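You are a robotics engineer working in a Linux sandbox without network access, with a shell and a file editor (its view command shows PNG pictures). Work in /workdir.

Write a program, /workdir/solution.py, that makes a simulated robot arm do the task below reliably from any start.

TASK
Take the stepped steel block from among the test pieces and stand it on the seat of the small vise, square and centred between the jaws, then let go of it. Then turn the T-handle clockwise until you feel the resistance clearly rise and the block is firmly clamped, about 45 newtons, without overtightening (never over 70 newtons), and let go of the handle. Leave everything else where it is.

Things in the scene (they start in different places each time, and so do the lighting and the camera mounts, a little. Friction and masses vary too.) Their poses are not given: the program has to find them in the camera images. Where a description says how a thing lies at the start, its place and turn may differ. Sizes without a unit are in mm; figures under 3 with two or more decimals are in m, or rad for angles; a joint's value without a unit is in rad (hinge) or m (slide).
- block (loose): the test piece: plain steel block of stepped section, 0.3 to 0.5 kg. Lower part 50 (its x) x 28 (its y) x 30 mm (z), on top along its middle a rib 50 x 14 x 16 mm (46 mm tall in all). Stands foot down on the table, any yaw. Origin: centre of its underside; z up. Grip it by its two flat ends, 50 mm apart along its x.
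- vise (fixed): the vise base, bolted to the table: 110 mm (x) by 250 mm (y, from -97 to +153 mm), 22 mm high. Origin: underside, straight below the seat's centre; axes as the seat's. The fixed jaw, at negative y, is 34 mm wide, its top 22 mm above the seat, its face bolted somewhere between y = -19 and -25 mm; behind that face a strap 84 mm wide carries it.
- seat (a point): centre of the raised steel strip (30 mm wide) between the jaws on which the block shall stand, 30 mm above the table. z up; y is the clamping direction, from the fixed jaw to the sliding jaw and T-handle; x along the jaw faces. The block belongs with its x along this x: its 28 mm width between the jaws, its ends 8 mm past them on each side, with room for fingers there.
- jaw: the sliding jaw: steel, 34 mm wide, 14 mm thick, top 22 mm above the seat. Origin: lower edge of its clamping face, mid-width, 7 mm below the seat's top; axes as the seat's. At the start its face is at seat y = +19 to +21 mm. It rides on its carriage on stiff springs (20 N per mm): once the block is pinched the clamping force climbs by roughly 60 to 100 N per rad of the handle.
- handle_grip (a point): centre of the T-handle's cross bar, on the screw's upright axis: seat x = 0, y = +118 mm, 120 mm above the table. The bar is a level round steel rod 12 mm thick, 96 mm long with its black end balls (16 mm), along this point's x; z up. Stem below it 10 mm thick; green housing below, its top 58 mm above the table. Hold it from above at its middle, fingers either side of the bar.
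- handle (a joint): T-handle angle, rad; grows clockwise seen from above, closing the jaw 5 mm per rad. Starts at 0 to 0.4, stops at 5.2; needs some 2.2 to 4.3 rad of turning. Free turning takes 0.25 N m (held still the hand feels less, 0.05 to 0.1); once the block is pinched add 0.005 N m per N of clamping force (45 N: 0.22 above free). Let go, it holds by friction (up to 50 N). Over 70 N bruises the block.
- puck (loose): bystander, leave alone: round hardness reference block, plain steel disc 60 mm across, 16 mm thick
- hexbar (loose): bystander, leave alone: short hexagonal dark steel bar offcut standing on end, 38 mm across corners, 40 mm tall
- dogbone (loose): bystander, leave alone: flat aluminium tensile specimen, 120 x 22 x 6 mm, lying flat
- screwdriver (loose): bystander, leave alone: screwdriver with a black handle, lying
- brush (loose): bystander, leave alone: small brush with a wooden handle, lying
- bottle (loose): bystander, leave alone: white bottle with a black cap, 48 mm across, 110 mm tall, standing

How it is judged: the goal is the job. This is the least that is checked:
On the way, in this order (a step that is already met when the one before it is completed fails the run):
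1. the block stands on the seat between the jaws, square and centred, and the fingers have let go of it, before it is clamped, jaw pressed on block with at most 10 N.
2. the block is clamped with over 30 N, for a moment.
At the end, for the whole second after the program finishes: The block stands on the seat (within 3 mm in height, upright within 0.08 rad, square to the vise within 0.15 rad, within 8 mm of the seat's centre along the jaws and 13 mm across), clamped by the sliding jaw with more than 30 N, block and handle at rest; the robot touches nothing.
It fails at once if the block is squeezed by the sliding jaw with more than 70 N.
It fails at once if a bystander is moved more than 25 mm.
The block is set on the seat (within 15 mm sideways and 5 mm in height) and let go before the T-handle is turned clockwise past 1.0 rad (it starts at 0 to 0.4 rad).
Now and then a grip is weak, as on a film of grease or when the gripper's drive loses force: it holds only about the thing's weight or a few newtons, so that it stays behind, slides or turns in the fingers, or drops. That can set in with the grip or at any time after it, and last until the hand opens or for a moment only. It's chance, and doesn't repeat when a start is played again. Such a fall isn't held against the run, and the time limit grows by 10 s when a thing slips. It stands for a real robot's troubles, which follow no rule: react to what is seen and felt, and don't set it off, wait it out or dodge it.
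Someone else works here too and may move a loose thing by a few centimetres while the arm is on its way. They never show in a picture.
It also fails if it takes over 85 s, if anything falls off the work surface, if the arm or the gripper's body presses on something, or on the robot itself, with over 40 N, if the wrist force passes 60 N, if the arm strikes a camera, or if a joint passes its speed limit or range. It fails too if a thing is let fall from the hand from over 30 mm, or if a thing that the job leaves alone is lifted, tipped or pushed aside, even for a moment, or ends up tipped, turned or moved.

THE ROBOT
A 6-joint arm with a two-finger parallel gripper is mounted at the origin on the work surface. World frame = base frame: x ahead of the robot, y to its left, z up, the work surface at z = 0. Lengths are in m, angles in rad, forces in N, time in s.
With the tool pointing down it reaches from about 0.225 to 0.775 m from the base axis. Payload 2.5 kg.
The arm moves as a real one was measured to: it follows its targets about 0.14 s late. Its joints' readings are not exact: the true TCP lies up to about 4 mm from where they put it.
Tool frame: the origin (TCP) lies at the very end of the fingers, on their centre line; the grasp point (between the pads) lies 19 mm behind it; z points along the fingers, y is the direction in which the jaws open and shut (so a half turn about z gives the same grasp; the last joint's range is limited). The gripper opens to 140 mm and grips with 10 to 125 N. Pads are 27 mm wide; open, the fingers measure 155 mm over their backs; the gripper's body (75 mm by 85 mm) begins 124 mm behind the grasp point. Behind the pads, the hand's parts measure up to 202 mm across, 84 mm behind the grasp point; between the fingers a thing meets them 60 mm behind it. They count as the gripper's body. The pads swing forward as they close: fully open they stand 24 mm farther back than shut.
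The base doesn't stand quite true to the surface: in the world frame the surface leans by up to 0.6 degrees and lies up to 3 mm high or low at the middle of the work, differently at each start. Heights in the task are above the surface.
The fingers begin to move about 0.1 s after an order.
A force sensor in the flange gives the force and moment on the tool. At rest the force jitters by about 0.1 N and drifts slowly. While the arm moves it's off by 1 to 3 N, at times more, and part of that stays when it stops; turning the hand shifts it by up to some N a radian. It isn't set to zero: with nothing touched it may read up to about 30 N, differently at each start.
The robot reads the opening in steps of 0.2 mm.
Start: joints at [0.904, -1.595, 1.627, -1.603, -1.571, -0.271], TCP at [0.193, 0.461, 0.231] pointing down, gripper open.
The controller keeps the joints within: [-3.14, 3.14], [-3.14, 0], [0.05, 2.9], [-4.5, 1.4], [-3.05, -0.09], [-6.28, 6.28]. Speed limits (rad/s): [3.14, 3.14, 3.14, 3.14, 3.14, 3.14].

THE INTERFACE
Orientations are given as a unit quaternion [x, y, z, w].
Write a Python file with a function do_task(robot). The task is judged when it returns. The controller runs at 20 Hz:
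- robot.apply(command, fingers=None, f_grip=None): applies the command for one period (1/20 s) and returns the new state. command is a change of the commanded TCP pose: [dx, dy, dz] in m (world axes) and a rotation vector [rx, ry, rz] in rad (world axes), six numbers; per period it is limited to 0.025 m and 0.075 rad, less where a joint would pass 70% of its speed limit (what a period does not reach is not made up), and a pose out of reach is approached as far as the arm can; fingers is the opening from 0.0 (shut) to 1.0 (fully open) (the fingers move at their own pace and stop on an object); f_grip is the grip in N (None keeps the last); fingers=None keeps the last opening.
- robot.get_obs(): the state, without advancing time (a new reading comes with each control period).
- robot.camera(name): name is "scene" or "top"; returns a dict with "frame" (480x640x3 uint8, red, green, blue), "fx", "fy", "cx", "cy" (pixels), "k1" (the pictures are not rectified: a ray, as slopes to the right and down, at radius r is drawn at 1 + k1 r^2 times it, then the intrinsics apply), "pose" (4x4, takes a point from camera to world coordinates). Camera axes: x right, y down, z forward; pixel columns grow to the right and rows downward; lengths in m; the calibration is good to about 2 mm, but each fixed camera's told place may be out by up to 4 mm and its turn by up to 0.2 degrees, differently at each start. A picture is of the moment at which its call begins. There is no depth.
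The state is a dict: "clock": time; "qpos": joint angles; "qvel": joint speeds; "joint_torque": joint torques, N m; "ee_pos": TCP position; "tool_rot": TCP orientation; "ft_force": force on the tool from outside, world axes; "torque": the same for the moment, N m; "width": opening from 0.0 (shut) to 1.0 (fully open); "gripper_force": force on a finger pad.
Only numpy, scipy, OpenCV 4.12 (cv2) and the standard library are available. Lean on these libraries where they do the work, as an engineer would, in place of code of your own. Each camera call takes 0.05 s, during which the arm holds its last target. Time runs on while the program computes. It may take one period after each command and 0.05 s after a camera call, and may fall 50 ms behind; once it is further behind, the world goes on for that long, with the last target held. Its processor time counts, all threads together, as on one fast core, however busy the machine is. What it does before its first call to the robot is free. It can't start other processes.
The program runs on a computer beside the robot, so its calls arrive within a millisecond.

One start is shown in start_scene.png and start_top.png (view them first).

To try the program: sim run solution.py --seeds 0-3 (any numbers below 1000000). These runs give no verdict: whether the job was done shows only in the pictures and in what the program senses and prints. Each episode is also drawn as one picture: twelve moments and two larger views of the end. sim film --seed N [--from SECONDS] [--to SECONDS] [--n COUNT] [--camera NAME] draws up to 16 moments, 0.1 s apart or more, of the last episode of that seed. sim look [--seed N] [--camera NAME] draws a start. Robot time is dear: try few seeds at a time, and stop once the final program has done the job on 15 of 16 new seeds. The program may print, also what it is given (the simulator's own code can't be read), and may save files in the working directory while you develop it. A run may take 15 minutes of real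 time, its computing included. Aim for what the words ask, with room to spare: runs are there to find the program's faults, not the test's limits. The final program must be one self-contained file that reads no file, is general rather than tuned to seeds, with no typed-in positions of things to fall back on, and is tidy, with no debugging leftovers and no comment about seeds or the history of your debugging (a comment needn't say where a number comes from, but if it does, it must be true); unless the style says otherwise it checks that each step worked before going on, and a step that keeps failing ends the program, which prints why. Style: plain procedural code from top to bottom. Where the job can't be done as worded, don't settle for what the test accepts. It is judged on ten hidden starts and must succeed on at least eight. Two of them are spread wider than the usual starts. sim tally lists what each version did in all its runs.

View /workdir/start_scene.png

View /workdir/start_top.png

```bash
cd /workdir; ls -la; sim --help; sim run --help; sim look --help; sim film --help; nproc; python3 -c "import cv2, scipy; print(cv2.__version__, scipy.__version__)"
```

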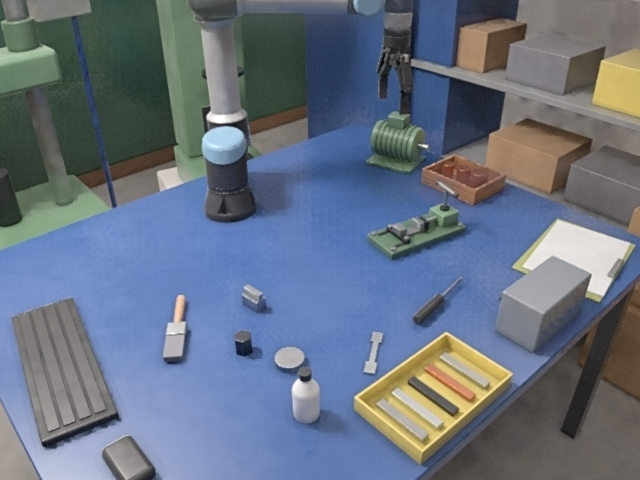

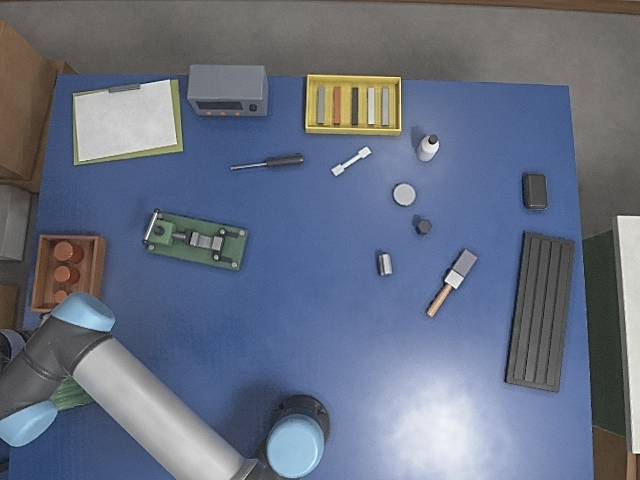

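```text
total 836
drwxr-xr-x  3 agent agent   4096 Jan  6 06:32 .
drwxr-xr-x 23 root  root    4096 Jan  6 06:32 ..
drwxr-xr-x  2 agent agent   4096 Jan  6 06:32 pics
-rw-r--r--  1 agent agent 419901 Jan  1  1970 start_scene.png
-rw-r--r--  1 agent agent 419799 Jan  1  1970 start_top.png
usage: sim [-h] {run,look,film,tally} ...

positional arguments:
  {run,look,film,tally}

options:
  -h, --help            show this help message and exit
usage: sim run [-h] [--seeds SEEDS] [--film] program

positional arguments:
  program

options:
  -h, --help     show this help message and exit
  --seeds SEEDS
  --film
usage: sim look [-h] [--seed SEED] [--camera CAMERA]

options:
  -h, --help       show this help message and exit
  --seed SEED
  --camera CAMERA
usage: sim film [-h] [--seed SEED] [--from START] [--to STOP] [--n N]
                [--camera CAMERA]

options:
  -h, --help       show this help message and exit
  --seed SEED
  --from START
  --to STOP
  --n N
  --camera CAMERA
4
4.12.0 1.16.1
```

```bash
cd /workdir; mkdir -p data; cat > grab.py <<'E'
import numpy as np, pickle, time, os
def do_task(robot):
    o=robot.get_obs()
    c={n:[robot.camera(n) for _ in range(3)] for n in ("scene","top")}
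    k=len(os.listdir('data'))
    pickle.dump((o,c),open('data/g%d_%d.pkl'%(k,int(abs(o['ft_force'][0])*1000)),'wb'))
    print(k,o)
    for n in c: print({a:b for a,b in c[n][0].items() if a!='frame'})
E
time sim run grab.py --seeds 0-3; ls data pics; sim look --seed 5; sim tally
```

```text
seed 0: ran (1.6 s)
  peaks (forces smoothed over 0.04 s; joint_speed as a share of its limit): {'wrist_N': 0.02, 'joint_speed': 0.0}
  printed:
    2 {'clock': 0.0, 'qpos': array([ 0.903696, -1.5945  ,  1.6272  , -1.6035  , -1.5708  , -0.271308]), 'qvel': array([ 1.95758104e-03, -1.11718713e-03, -4.74482116e-03, -8.95796858e-04,
           -3.99798999e-03, -5.85335347e-05]), 'joint_torque': array([-1.00557299e-02, -2.29383895e+01, -2.36920120e+01, -2.63140384e+00,
           -2.70686415e-03,  2.07002863e-03]), 'ee_pos': array([0.19277241, 0.46135372, 0.23119886]), 'tool_rot': array([8.32327875e-01, 5.54283599e-01, 2.31664873e-06, 1.17446009e-06]), 'ft_force': array([  7.15446312,  13.33003089, -22.30095483]), 'torque': array([ 0.32005387, -0.41542892, -0.14484034]), 'gripper_force': 0.0, 'width': 1.0004785714285713}
    {'fx': 573.8849853088401, 'fy': 573.8849853088401, 'cx': 319.1607514632201, 'cy': 248.99382289583968, 'k1': -0.10338112677121829, 'pose': array([[ 0.6692414 ,  0.41762259, -0.61457898,  1.2774876 ],
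           [ 0.74301887, -0.36918539,  0.55823391, -0.77193974],
           [ 0.00623752, -0.83023703, -0.55737561,  0.8272475 ],
           [ 0.        ,  0.        ,  0.        ,  1.        ]])}
    {'fx': 473.40123068156674, 'fy': 473.40123068156674, 'cx': 321.1157986997188, 'cy': 238.9517630730939, 'k1': -0.06511476719664858, 'pose': array([[-0.00587162, -0.98236653,  0.18687302,  0.26279163],
           [-0.99997594,  0.00645854,  0.00253205, -0.0543803 ],
           [-0.00369433, -0.18685366, -0.98238081,  1.22821223],
           [ 0.        ,  0.        ,  0.        ,  1.        ]])}
seed 1: ran (1.6 s)
  peaks (forces smoothed over 0.04 s; joint_speed as a share of its limit): {'wrist_N': 0.02, 'joint_speed': 0.0}
  printed:
    0 {'clock': 0.0, 'qpos': array([ 0.903696, -1.5945  ,  1.6272  , -1.6035  , -1.5708  , -0.271296]), 'qvel': array([-0.00062094,  0.00079232, -0.00305419,  0.00026674,  0.00413285,
            0.00320072]), 'joint_torque': array([-2.33353398e-01, -2.25232527e+01, -2.37154658e+01, -2.64954835e+00,
           -2.63969107e-03,  4.73213964e-03]), 'ee_pos': array([0.19277241, 0.46135372, 0.23119886]), 'tool_rot': array([8.32331201e-01, 5.54278605e-01, 2.31665578e-06, 1.17444619e-06]), 'ft_force': array([  1.86879277, -13.00796575,  -5.75869866]), 'torque': array([-0.13384949,  0.05620124, -0.15863066]), 'gripper_force': 0.0, 'width': 1.0004785714285713}
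    {'fx': 573.8849853088401, 'fy': 573.8849853088401, 'cx': 319.1607514632201, 'cy': 248.99382289583968, 'k1': -0.10338112677121829, 'pose': array([[ 0.68049674,  0.3896684 , -0.62055034,  1.28579888],
           [ 0.73274976, -0.36025553,  0.57731598, -0.78889005],
           [ 0.0014051 , -0.84756976, -0.53068214,  0.7858787 ],
           [ 0.        ,  0.        ,  0.        ,  1.        ]])}
    {'fx': 473.40123068156674, 'fy': 473.40123068156674, 'cx': 321.1157986997188, 'cy': 238.9517630730939, 'k1': -0.06511476719664858, 'pose': array([[-1.99016641e-02, -9.82196264e-01,  1.86800488e-01,
             2.57894193e-01],
           [-9.99798401e-01,  2.00483962e-02, -1.10380908e-03,
            -3.70416163e-02],
           [-2.66089305e-03, -1.86784797e-01, -9.82397251e-01,
             1.24989326e+00],
           [ 0.00000000e+00,  0.00000000e+00,  0.00000000e+00,
             1.00000000e+00]])}
seed 2: ran (1.6 s)
  peaks (forces smoothed over 0.04 s; joint_speed as a share of its limit): {'wrist_N': 0.02, 'joint_speed': 0.0}
  printed:
    1 {'clock': 0.0, 'qpos': array([ 0.903708, -1.5945  ,  1.6272  , -1.6035  , -1.5708  , -0.271296]), 'qvel': array([-0.00140736, -0.00144117,  0.00244766,  0.00067965,  0.00276127,
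           -0.00327099]), 'joint_torque': array([ 4.01466705e-02, -2.30474739e+01, -2.36859143e+01, -2.62704517e+00,
           -1.11077092e-03, -3.62315417e-03]), 'ee_pos': array([0.19276688, 0.46135603, 0.23119886]), 'tool_rot': array([8.32327875e-01, 5.54283599e-01, 2.31666283e-06, 1.17443229e-06]), 'ft_force': array([ -0.53868324,  -4.71014329, -19.21793025]), 'torque': array([ 0.1779156 ,  0.25623395, -0.06669575]), 'gripper_force': 0.0, 'width': 1.0004785714285713}
    {'fx': 573.8849853088401, 'fy': 573.8849853088401, 'cx': 319.1607514632201, 'cy': 248.99382289583968, 'k1': -0.10338112677121829, 'pose': array([[ 0.66800467,  0.40567836, -0.62385481,  1.29585463],
           [ 0.74400698, -0.38092732,  0.54895172, -0.76842895],
           [-0.01494551, -0.83085465, -0.55628876,  0.81234135],
           [ 0.        ,  0.        ,  0.        ,  1.        ]])}
    {'fx': 473.40123068156674, 'fy': 473.40123068156674, 'cx': 321.1157986997188, 'cy': 238.9517630730939, 'k1': -0.06511476719664858, 'pose': array([[ 0.01464822, -0.98139932,  0.19141786,  0.25502256],
           [-0.99966642, -0.01844667, -0.01807678, -0.02849302],
           [ 0.02127156, -0.19108922, -0.98134216,  1.2504164 ],
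           [ 0.        ,  0.        ,  0.        ,  1.        ]])}
seed 3: ran (1.6 s)
  peaks (forces smoothed over 0.04 s; joint_speed as a share of its limit): {'wrist_N': 0.02, 'joint_speed': 0.0}
  printed:
    3 {'clock': 0.0, 'qpos': array([ 0.903696, -1.5945  ,  1.6272  , -1.6035  , -1.5708  , -0.271296]), 'qvel': array([-0.00176314,  0.00207518,  0.00074785,  0.00172818, -0.00025384,
           -0.00213429]), 'joint_torque': array([ 2.69284405e-01, -2.31338986e+01, -2.36813857e+01, -2.61766554e+00,
            1.82185248e-02, -6.94479804e-04]), 'ee_pos': array([0.19277241, 0.46135372, 0.23119886]), 'tool_rot': array([8.32331201e-01, 5.54278605e-01, 2.31665578e-06, 1.17444619e-06]), 'ft_force': array([6.38307511, 0.1853225 , 1.0082053 ]), 'torque': array([ 0.00326473, -0.08548603, -0.03786031]), 'gripper_force': 0.0, 'width': 1.0004785714285713}
    {'fx': 573.8849853088401, 'fy': 573.8849853088401, 'cx': 319.1607514632201, 'cy': 248.99382289583968, 'k1': -0.10338112677121829, 'pose': array([[ 0.667526  ,  0.42092312, -0.61419278,  1.2877312 ],
           [ 0.74457768, -0.37334324,  0.55337049, -0.78102885],
           [ 0.00362171, -0.82670342, -0.56262628,  0.82132087],
           [ 0.        ,  0.        ,  0.        ,  1.        ]])}
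    {'fx': 473.40123068156674, 'fy': 473.40123068156674, 'cx': 321.1157986997188, 'cy': 238.9517630730939, 'k1': -0.06511476719664858, 'pose': array([[ 0.02314433, -0.98506624,  0.17061315,  0.25807517],
           [-0.99968056, -0.02107014,  0.01395822, -0.0403368 ],
           [-0.01015492, -0.17088171, -0.98523922,  1.24820876],
           [ 0.        ,  0.        ,  0.        ,  1.        ]])}
4 run
data:
g0_1868.pkl
g1_538.pkl
g2_7154.pkl
g3_6383.pkl

pics:
picture: /workdir/pics/look_1.png
version 1, grab.py: 4 runs, on seeds 0-3; peak wrist force 0 N, highest fall 0 mm, largest shift of a thing to be left alone 0 mm
The program as it stands hasn't run.

real	0m11.211s
user	0m0.039s
sys	0m0.004s
```

```bash
cd /workdir; sed -i 's/^    print.*//; s/^    for n in c: print.*//' grab.py; sim run grab.py --seeds 4-15 >/dev/null; ls data; cat > m.py <<'E'
import pickle,glob,cv2,numpy as np
fs=sorted(glob.glob('data/g*.pkl'))
for n in ('top','scene'):
    ims=[cv2.resize(pickle.load(open(f,'rb'))[1][n][0]['frame'][...,::-1],(480,360),interpolation=cv2.INTER_AREA) for f in fs]
    cv2.imwrite(f'all_{n}.png',np.vstack([np.hstack(ims[i*4:i*4+4]) for i in range(4)]))
E
python3 m.py
```

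View /workdir/all_top.png

View /workdir/all_scene.png

```text
g0_1868.pkl
g10_4683.pkl
g11_10506.pkl
g12_5920.pkl
g13_3718.pkl
g14_8706.pkl
g15_2834.pkl
g1_538.pkl
g2_7154.pkl
g3_6383.pkl
g4_2875.pkl
g5_3782.pkl
g6_6784.pkl
g7_16125.pkl
g8_375.pkl
g9_6908.pkl
```

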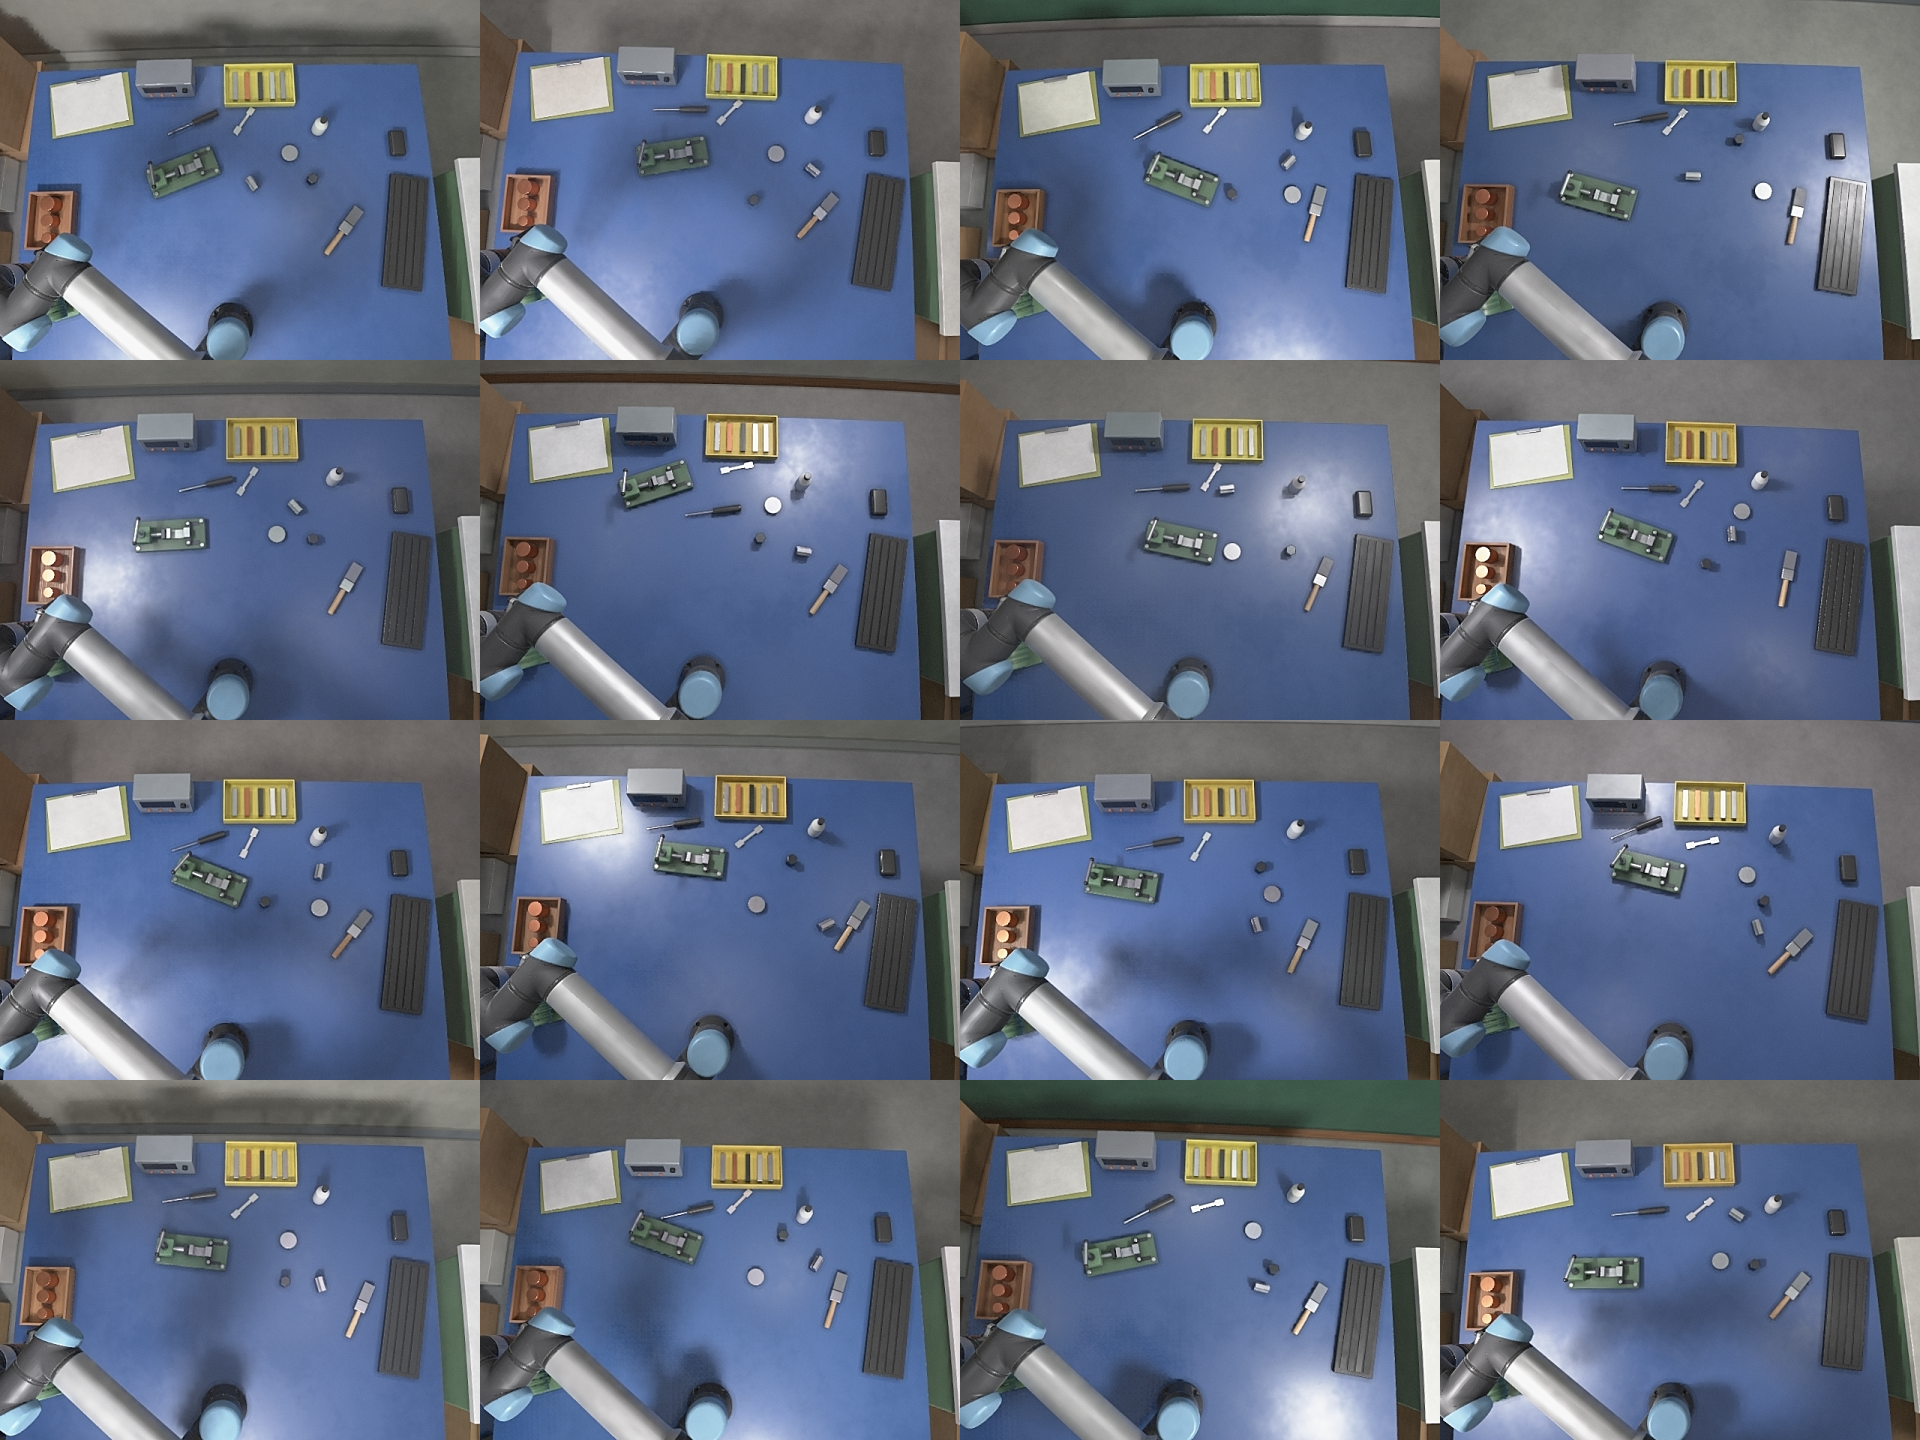

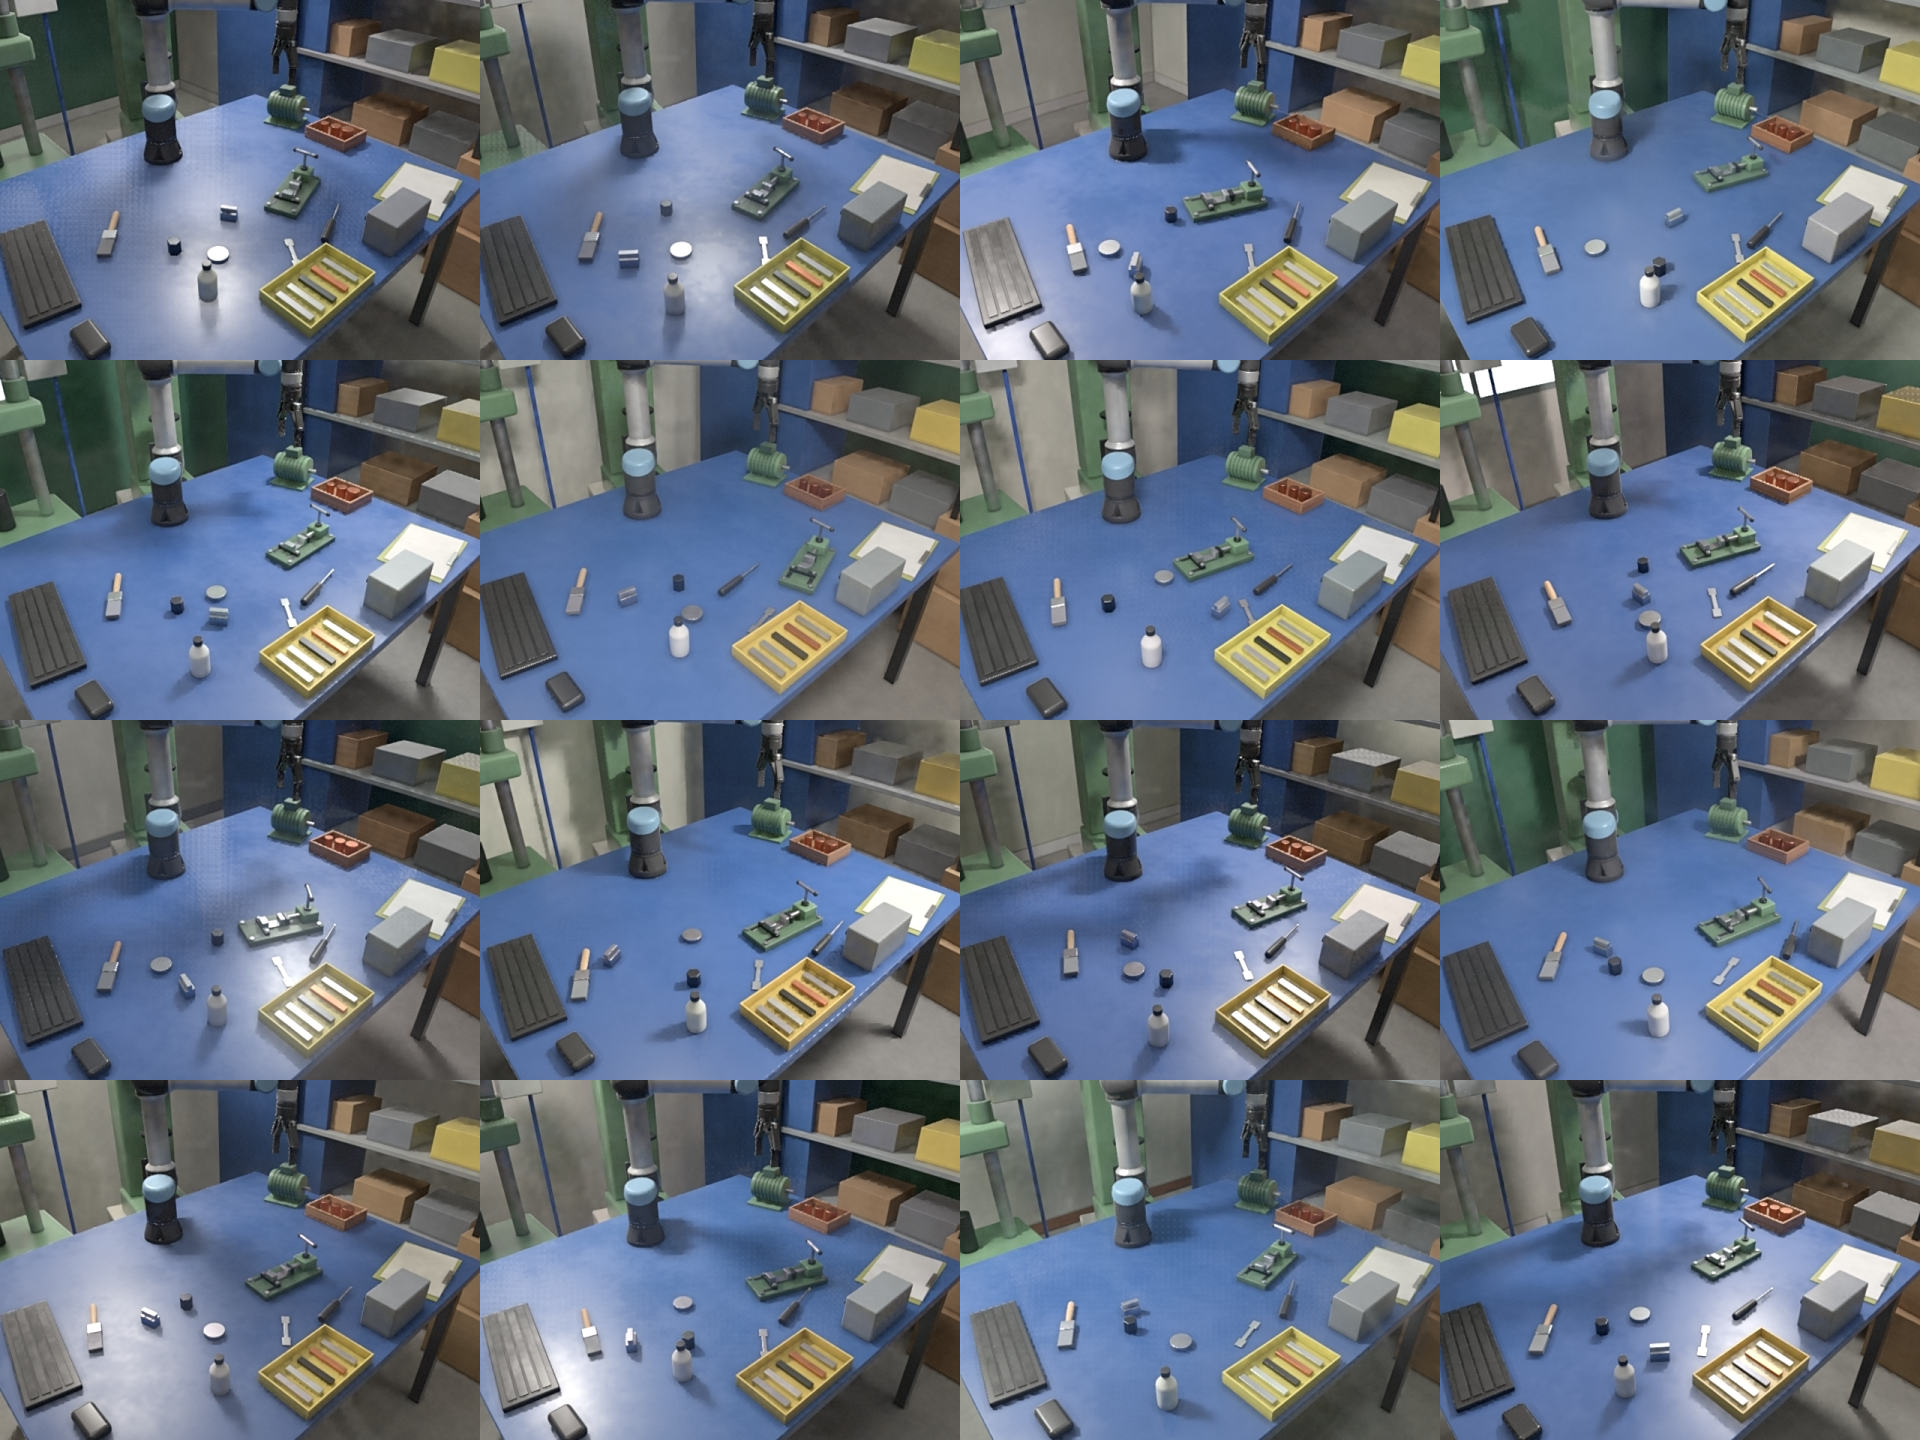

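```bash
cd /workdir; cat > z.py <<'E'
import pickle,glob,cv2,numpy as np
fs=sorted(glob.glob('data/g*.pkl'))
def crop(i,n,u,v,w,h,s):
    c=pickle.load(open(fs[i],'rb'))[1][n]
    f=c[0]['frame'][...,::-1]
    u=int(u*4/3);v=int(v*4/3)
    return cv2.resize(f[v-h:v+h,u-w:u+w],None,fx=s,fy=s,interpolation=cv2.INTER_CUBIC)
cv2.imwrite('z.png',np.vstack([np.hstack([crop(4,'top',170,173,65,45,7),crop(4,'scene',300,178,65,45,7)]),np.hstack([crop(8,'top',210,160,65,45,7),crop(8,'scene',280,198,65,45,7)])]))
B=[((252,183),(229,213)),((332,169),(148,258)),((328,161),(176,262)),((253,176),(235,216)),((295,147),(218,257)),((323,191),(147,236)),((267,129),(260,245)),((292,174),(201,234)),((319,151),(186,266)),((346,205),(132,236)),((298,204),(169,218)),((317,208),(162,227)),((320,203),(150,238)),((337,182),(151,261)),((302,206),(170,227)),((297,134),(219,272))]
ims=[np.hstack([crop(i,'top',*B[i][0],24,24,5),crop(i,'scene',*B[i][1],24,24,5)]) for i in range(16)]
cv2.imwrite('zb.png',np.vstack([np.hstack(ims[i*4:i*4+4]) for i in range(4)]))
c=pickle.load(open(fs[0],'rb'))[1]['top']
print(np.std(c[0]['frame'].astype(float)-c[1]['frame']))
E
python3 z.py
```

View /workdir/z.png

View /workdir/zb.png

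```text
3.260192063328973
```

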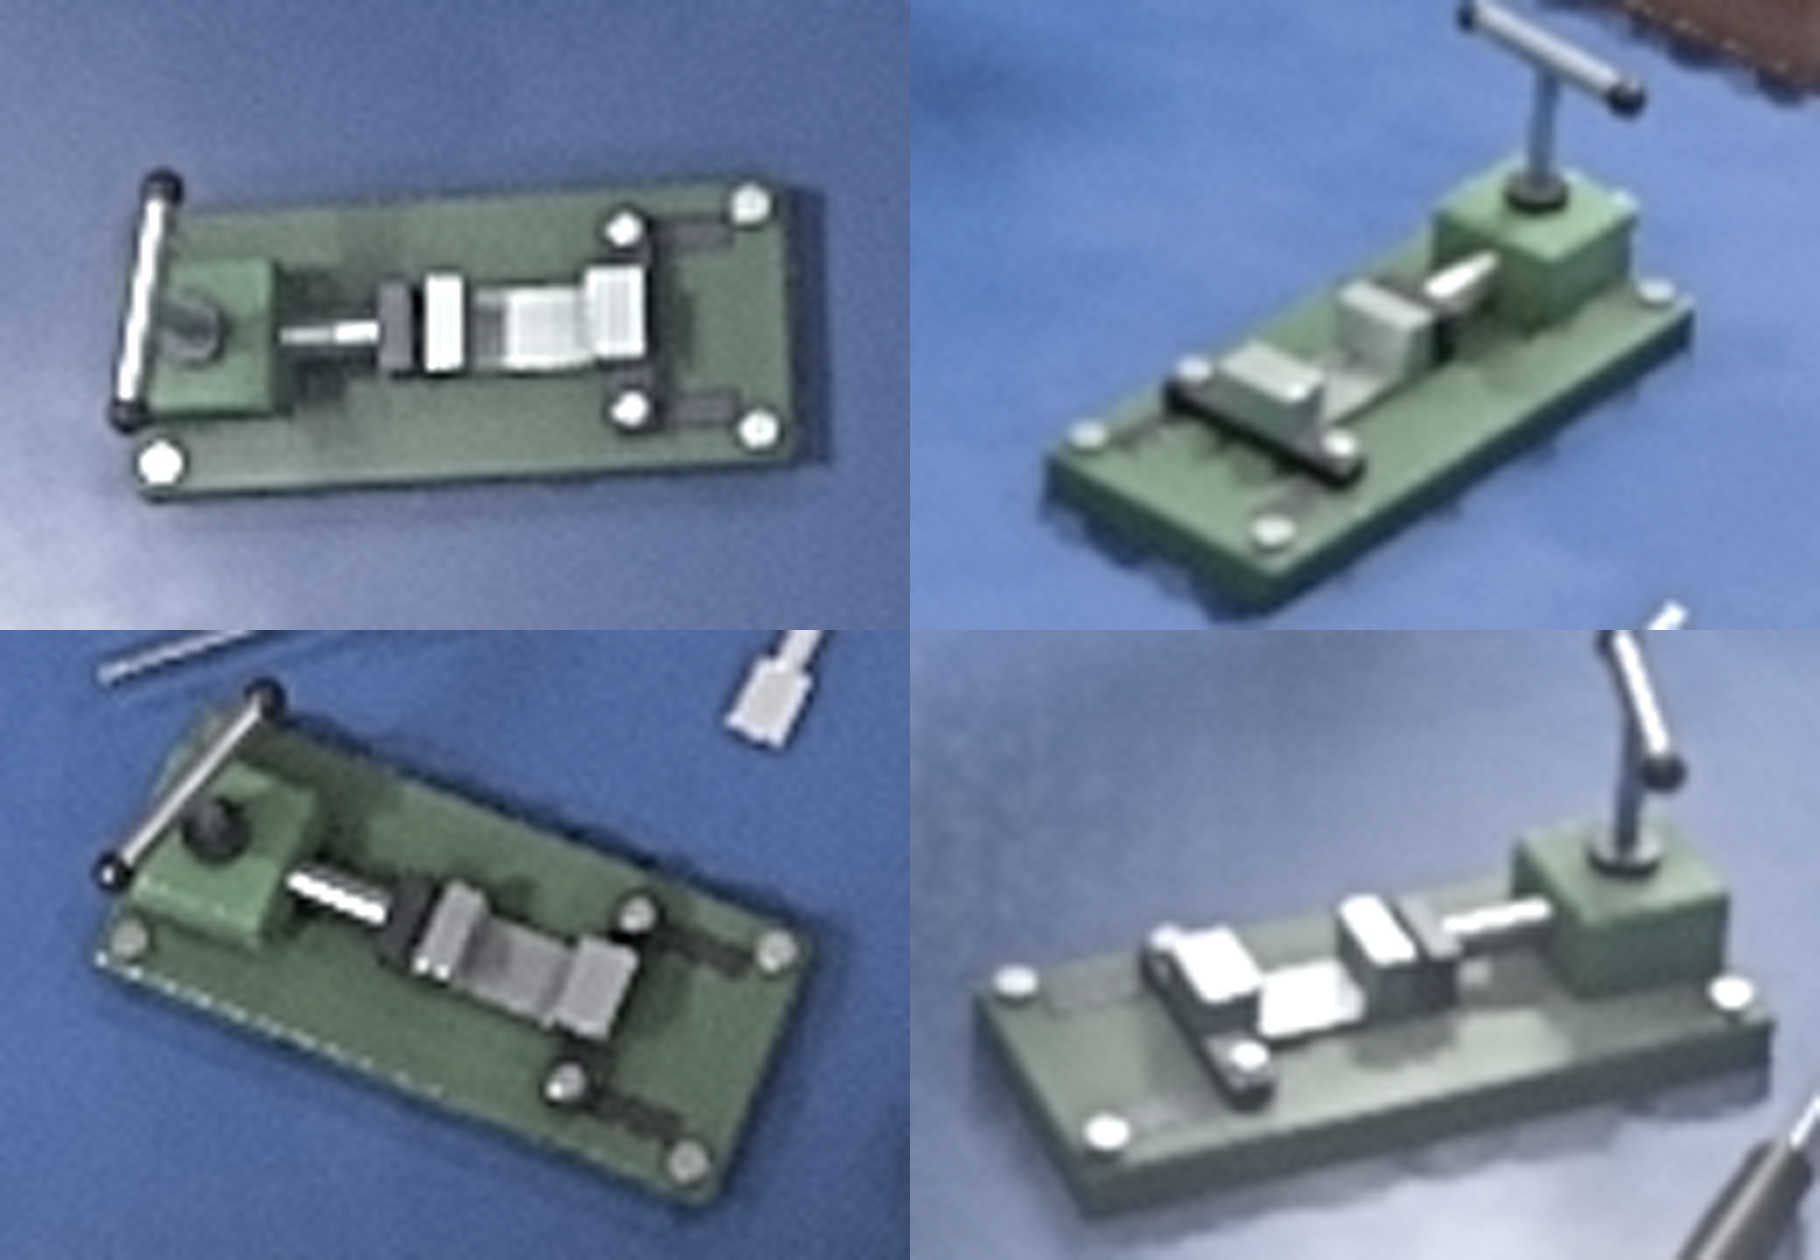

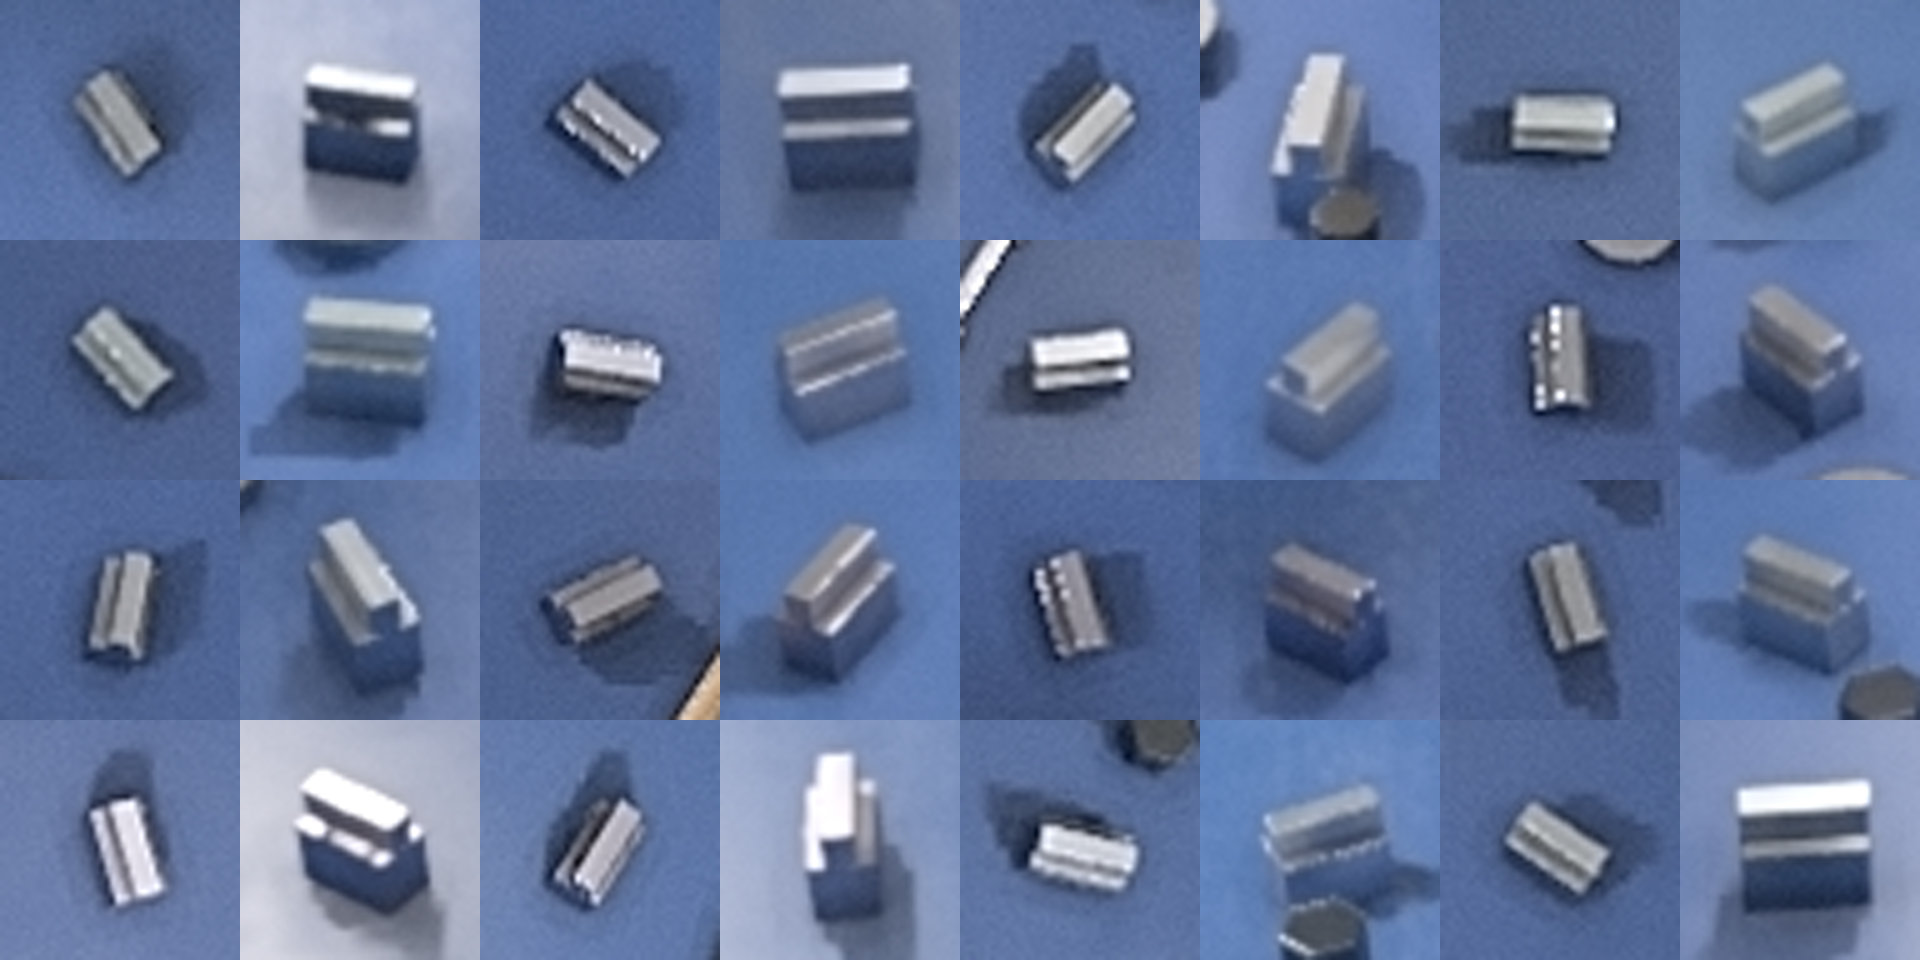

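```bash
cd /workdir; cat > v0.py <<'E'
import pickle,glob,cv2,numpy as np
from scipy.optimize import minimize
from scipy.spatial.transform import Rotation as R
fs=sorted(glob.glob('data/g*.pkl'))
def proj(c,P):
    T=c['pose'];q=(P-T[:3,3])@T[:3,:3];s=q[...,:2]/q[...,2:];s=s*(1+c['k1']*(s*s).sum(-1,keepdims=True))
    return s*[c['fx'],c['fy']]+[c['cx'],c['cy']]
def rz(a): return R.from_euler('z',a).as_matrix()
def rect(c,p,z,res=.0005):
    X,Y=np.meshgrid(np.arange(-.08,.08,res),np.arange(-.12,.18,res),indexing='ij')
    P=np.stack([X,Y,X*0+z],-1)@rz(p[2]).T+[p[0],p[1],0]
    return cv2.remap(c['img'],proj(c,P).astype('f4'),None,cv2.INTER_CUBIC)
out={}
for f in fs:
    cs=pickle.load(open(f,'rb'))[1]
    cam={}
    for n in cs:
        c=dict(cs[n][0]);c['img']=np.mean([k['frame'] for k in cs[n]],0).astype('f4');cam[n]=c
    c=cam['top'];im=c['img']
    X,Y=np.meshgrid(np.arange(.25,.8,.002),np.arange(-.3,.5,.002),indexing='ij')
    r=cv2.remap(im,proj(c,np.stack([X,Y,X*0+.022],-1)).astype('f4'),None,1)
    m=((r[...,1]-np.maximum(r[...,0],r[...,2]))>6).astype('u1')
    m=cv2.morphologyEx(m,cv2.MORPH_CLOSE,np.ones((5,5)))
    cn=max(cv2.findContours(m,0,1)[0],key=cv2.contourArea)[:,0]
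    (a,b),(w,h),t=cv2.minAreaRect(np.c_[X[cn[:,1],cn[:,0]],Y[cn[:,1],cn[:,0]]].astype('f4'))
    t=np.radians(t)+(np.pi/2 if w>h else 0);t=(t+np.pi/2)%np.pi-np.pi/2
    p0=np.r_[np.array([a,b])-rz(t)[:2,1]*.028,t]
    res={}
    for n,c in cam.items():
        g=cv2.resize(c['img'],None,fx=2,fy=2,interpolation=cv2.INTER_CUBIC);g=cv2.GaussianBlur(g,(0,0),1.2)
        g=(g[...,1]-g[...,2])/(g.sum(-1)+30)
        e=np.hypot(cv2.Sobel(g,-1,1,0),cv2.Sobel(g,-1,0,1))
        L=lambda a,b:np.linspace(a,b,40)
        if n=='top': P=np.vstack([L([-55,-97,0],[-55,153,0]),L([55,-97,22],[55,153,22]),L([-55,-97,0],[55,-97,0])[::2],L([-55,153,22],[55,153,22])[::2]])/1e3
        else: P=np.vstack([L([-55,-97,22],[-55,100,22]),L([55,-97,0],[55,153,0]),L([-55,-97,0],[55,-97,0]),L([-55,-97,0],[-55,-97,22])[::8],L([55,153,0],[55,153,22])[::8]])/1e3
        def cost(d):
            p=p0+d*[.001,.001,.01]
            return -cv2.remap(e,(proj(c,P@rz(p[2]).T+[p[0],p[1],0])*2+.5).astype('f4')[None],None,2).mean()
        s=min(([i,j,0] for i in range(-12,13,2) for j in range(-12,13,2)),key=lambda d:cost(np.array(d)))
        o=minimize(cost,s,method='Nelder-Mead',options=dict(initial_simplex=np.array(s)+np.vstack([np.zeros(3),np.eye(3)*2])))
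        res[n]=p0+o.x*[.001,.001,.01]
    print(f,round(w,3),round(h,3),res['top'].round(4),((res['scene']-res['top'])*1e3).round(1))
    out[f]=(cam,res)
rows=[]
for z in (.022,.030,.052,.058):
    row=[]
    for n in ('top','scene'):
        a=np.mean([rect(cam[n],res[n],z) for cam,res in out.values()],0).clip(0,255).astype('u1')[...,::-1].copy()
        a=cv2.resize(a,None,fx=1.5,fy=1.5)
        for y in range(-120,180,20): cv2.line(a,((y+120)*3,0),((y+120)*3,480),(0,0,255) if y==0 else (0,200,200),1) if y==0 else cv2.putText(a,str(y),((y+120)*3,12),0,.35,(255,255,255))
        for y in range(-120,180,10):
            for x in range(-80,80,10): a[(x+80)*3:(x+80)*3+2,(y+120)*3:(y+120)*3+2]=(0,0,255) if x==0 else (0,255,255)
        row.append(a)
    rows.append(np.hstack(row))
cv2.imwrite('z.png',np.vstack(rows))
E
python3 v0.py
```

View /workdir/z.png

```text
data/g0_1868.pkl 0.102 0.239 [0.5359 0.142  0.3584] [-3.6 -1.3  4.1]
data/g10_4683.pkl 0.167 0.078 [ 0.4971  0.1104 -0.3688] [ 51.6   3.7 605.4]
data/g11_10506.pkl 0.244 0.104 [ 0.4793  0.0149 -0.3756] [0.6 0.7 9.9]
data/g12_5920.pkl 0.242 0.102 [ 0.4229  0.2095 -0.2579] [ 3.9 -4.1  8.9]
data/g13_3718.pkl 0.074 0.173 [0.5067 0.2112 0.0402] [-10.3 -20.   61.6]
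data/g14_8706.pkl 0.102 0.223 [0.6799 0.1652 0.3448] [-7.   5.8  7.1]
data/g15_2834.pkl 0.162 0.1 [ 0.4646  0.0191 -0.1975] [ 0.4  2.6 15.6]
data/g1_538.pkl 0.218 0.101 [ 0.495   0.0832 -0.3309] [-13.2  13.6  23.5]
data/g2_7154.pkl 0.229 0.103 [ 0.5527  0.0321 -0.3885] [-19.4  16.9   4.2]
data/g3_6383.pkl 0.213 0.102 [ 0.6149  0.0653 -0.1103] [-2.5  8.8 34. ]
data/g4_2875.pkl 0.224 0.101 [ 0.543   0.2036 -0.1782] [-12.1   9.   57.2]
data/g5_3782.pkl 0.226 0.099 [ 0.587   0.0659 -0.2245] [-6.1 17.8 17.7]
data/g6_6784.pkl 0.17 0.101 [ 0.5212  0.0931 -0.0934] [-4.4 12.  -5.8]
data/g7_16125.pkl 0.221 0.102 [ 0.5629  0.1439 -0.3428] [-11.   13.5  11.3]
data/g8_375.pkl 0.105 0.239 [0.5083 0.2001 0.2286] [ 5.1 -0.8 33.3]
data/g9_6908.pkl 0.25 0.101 [ 0.4593  0.201  -0.0217] [-10.4  12.4   8.2]
```

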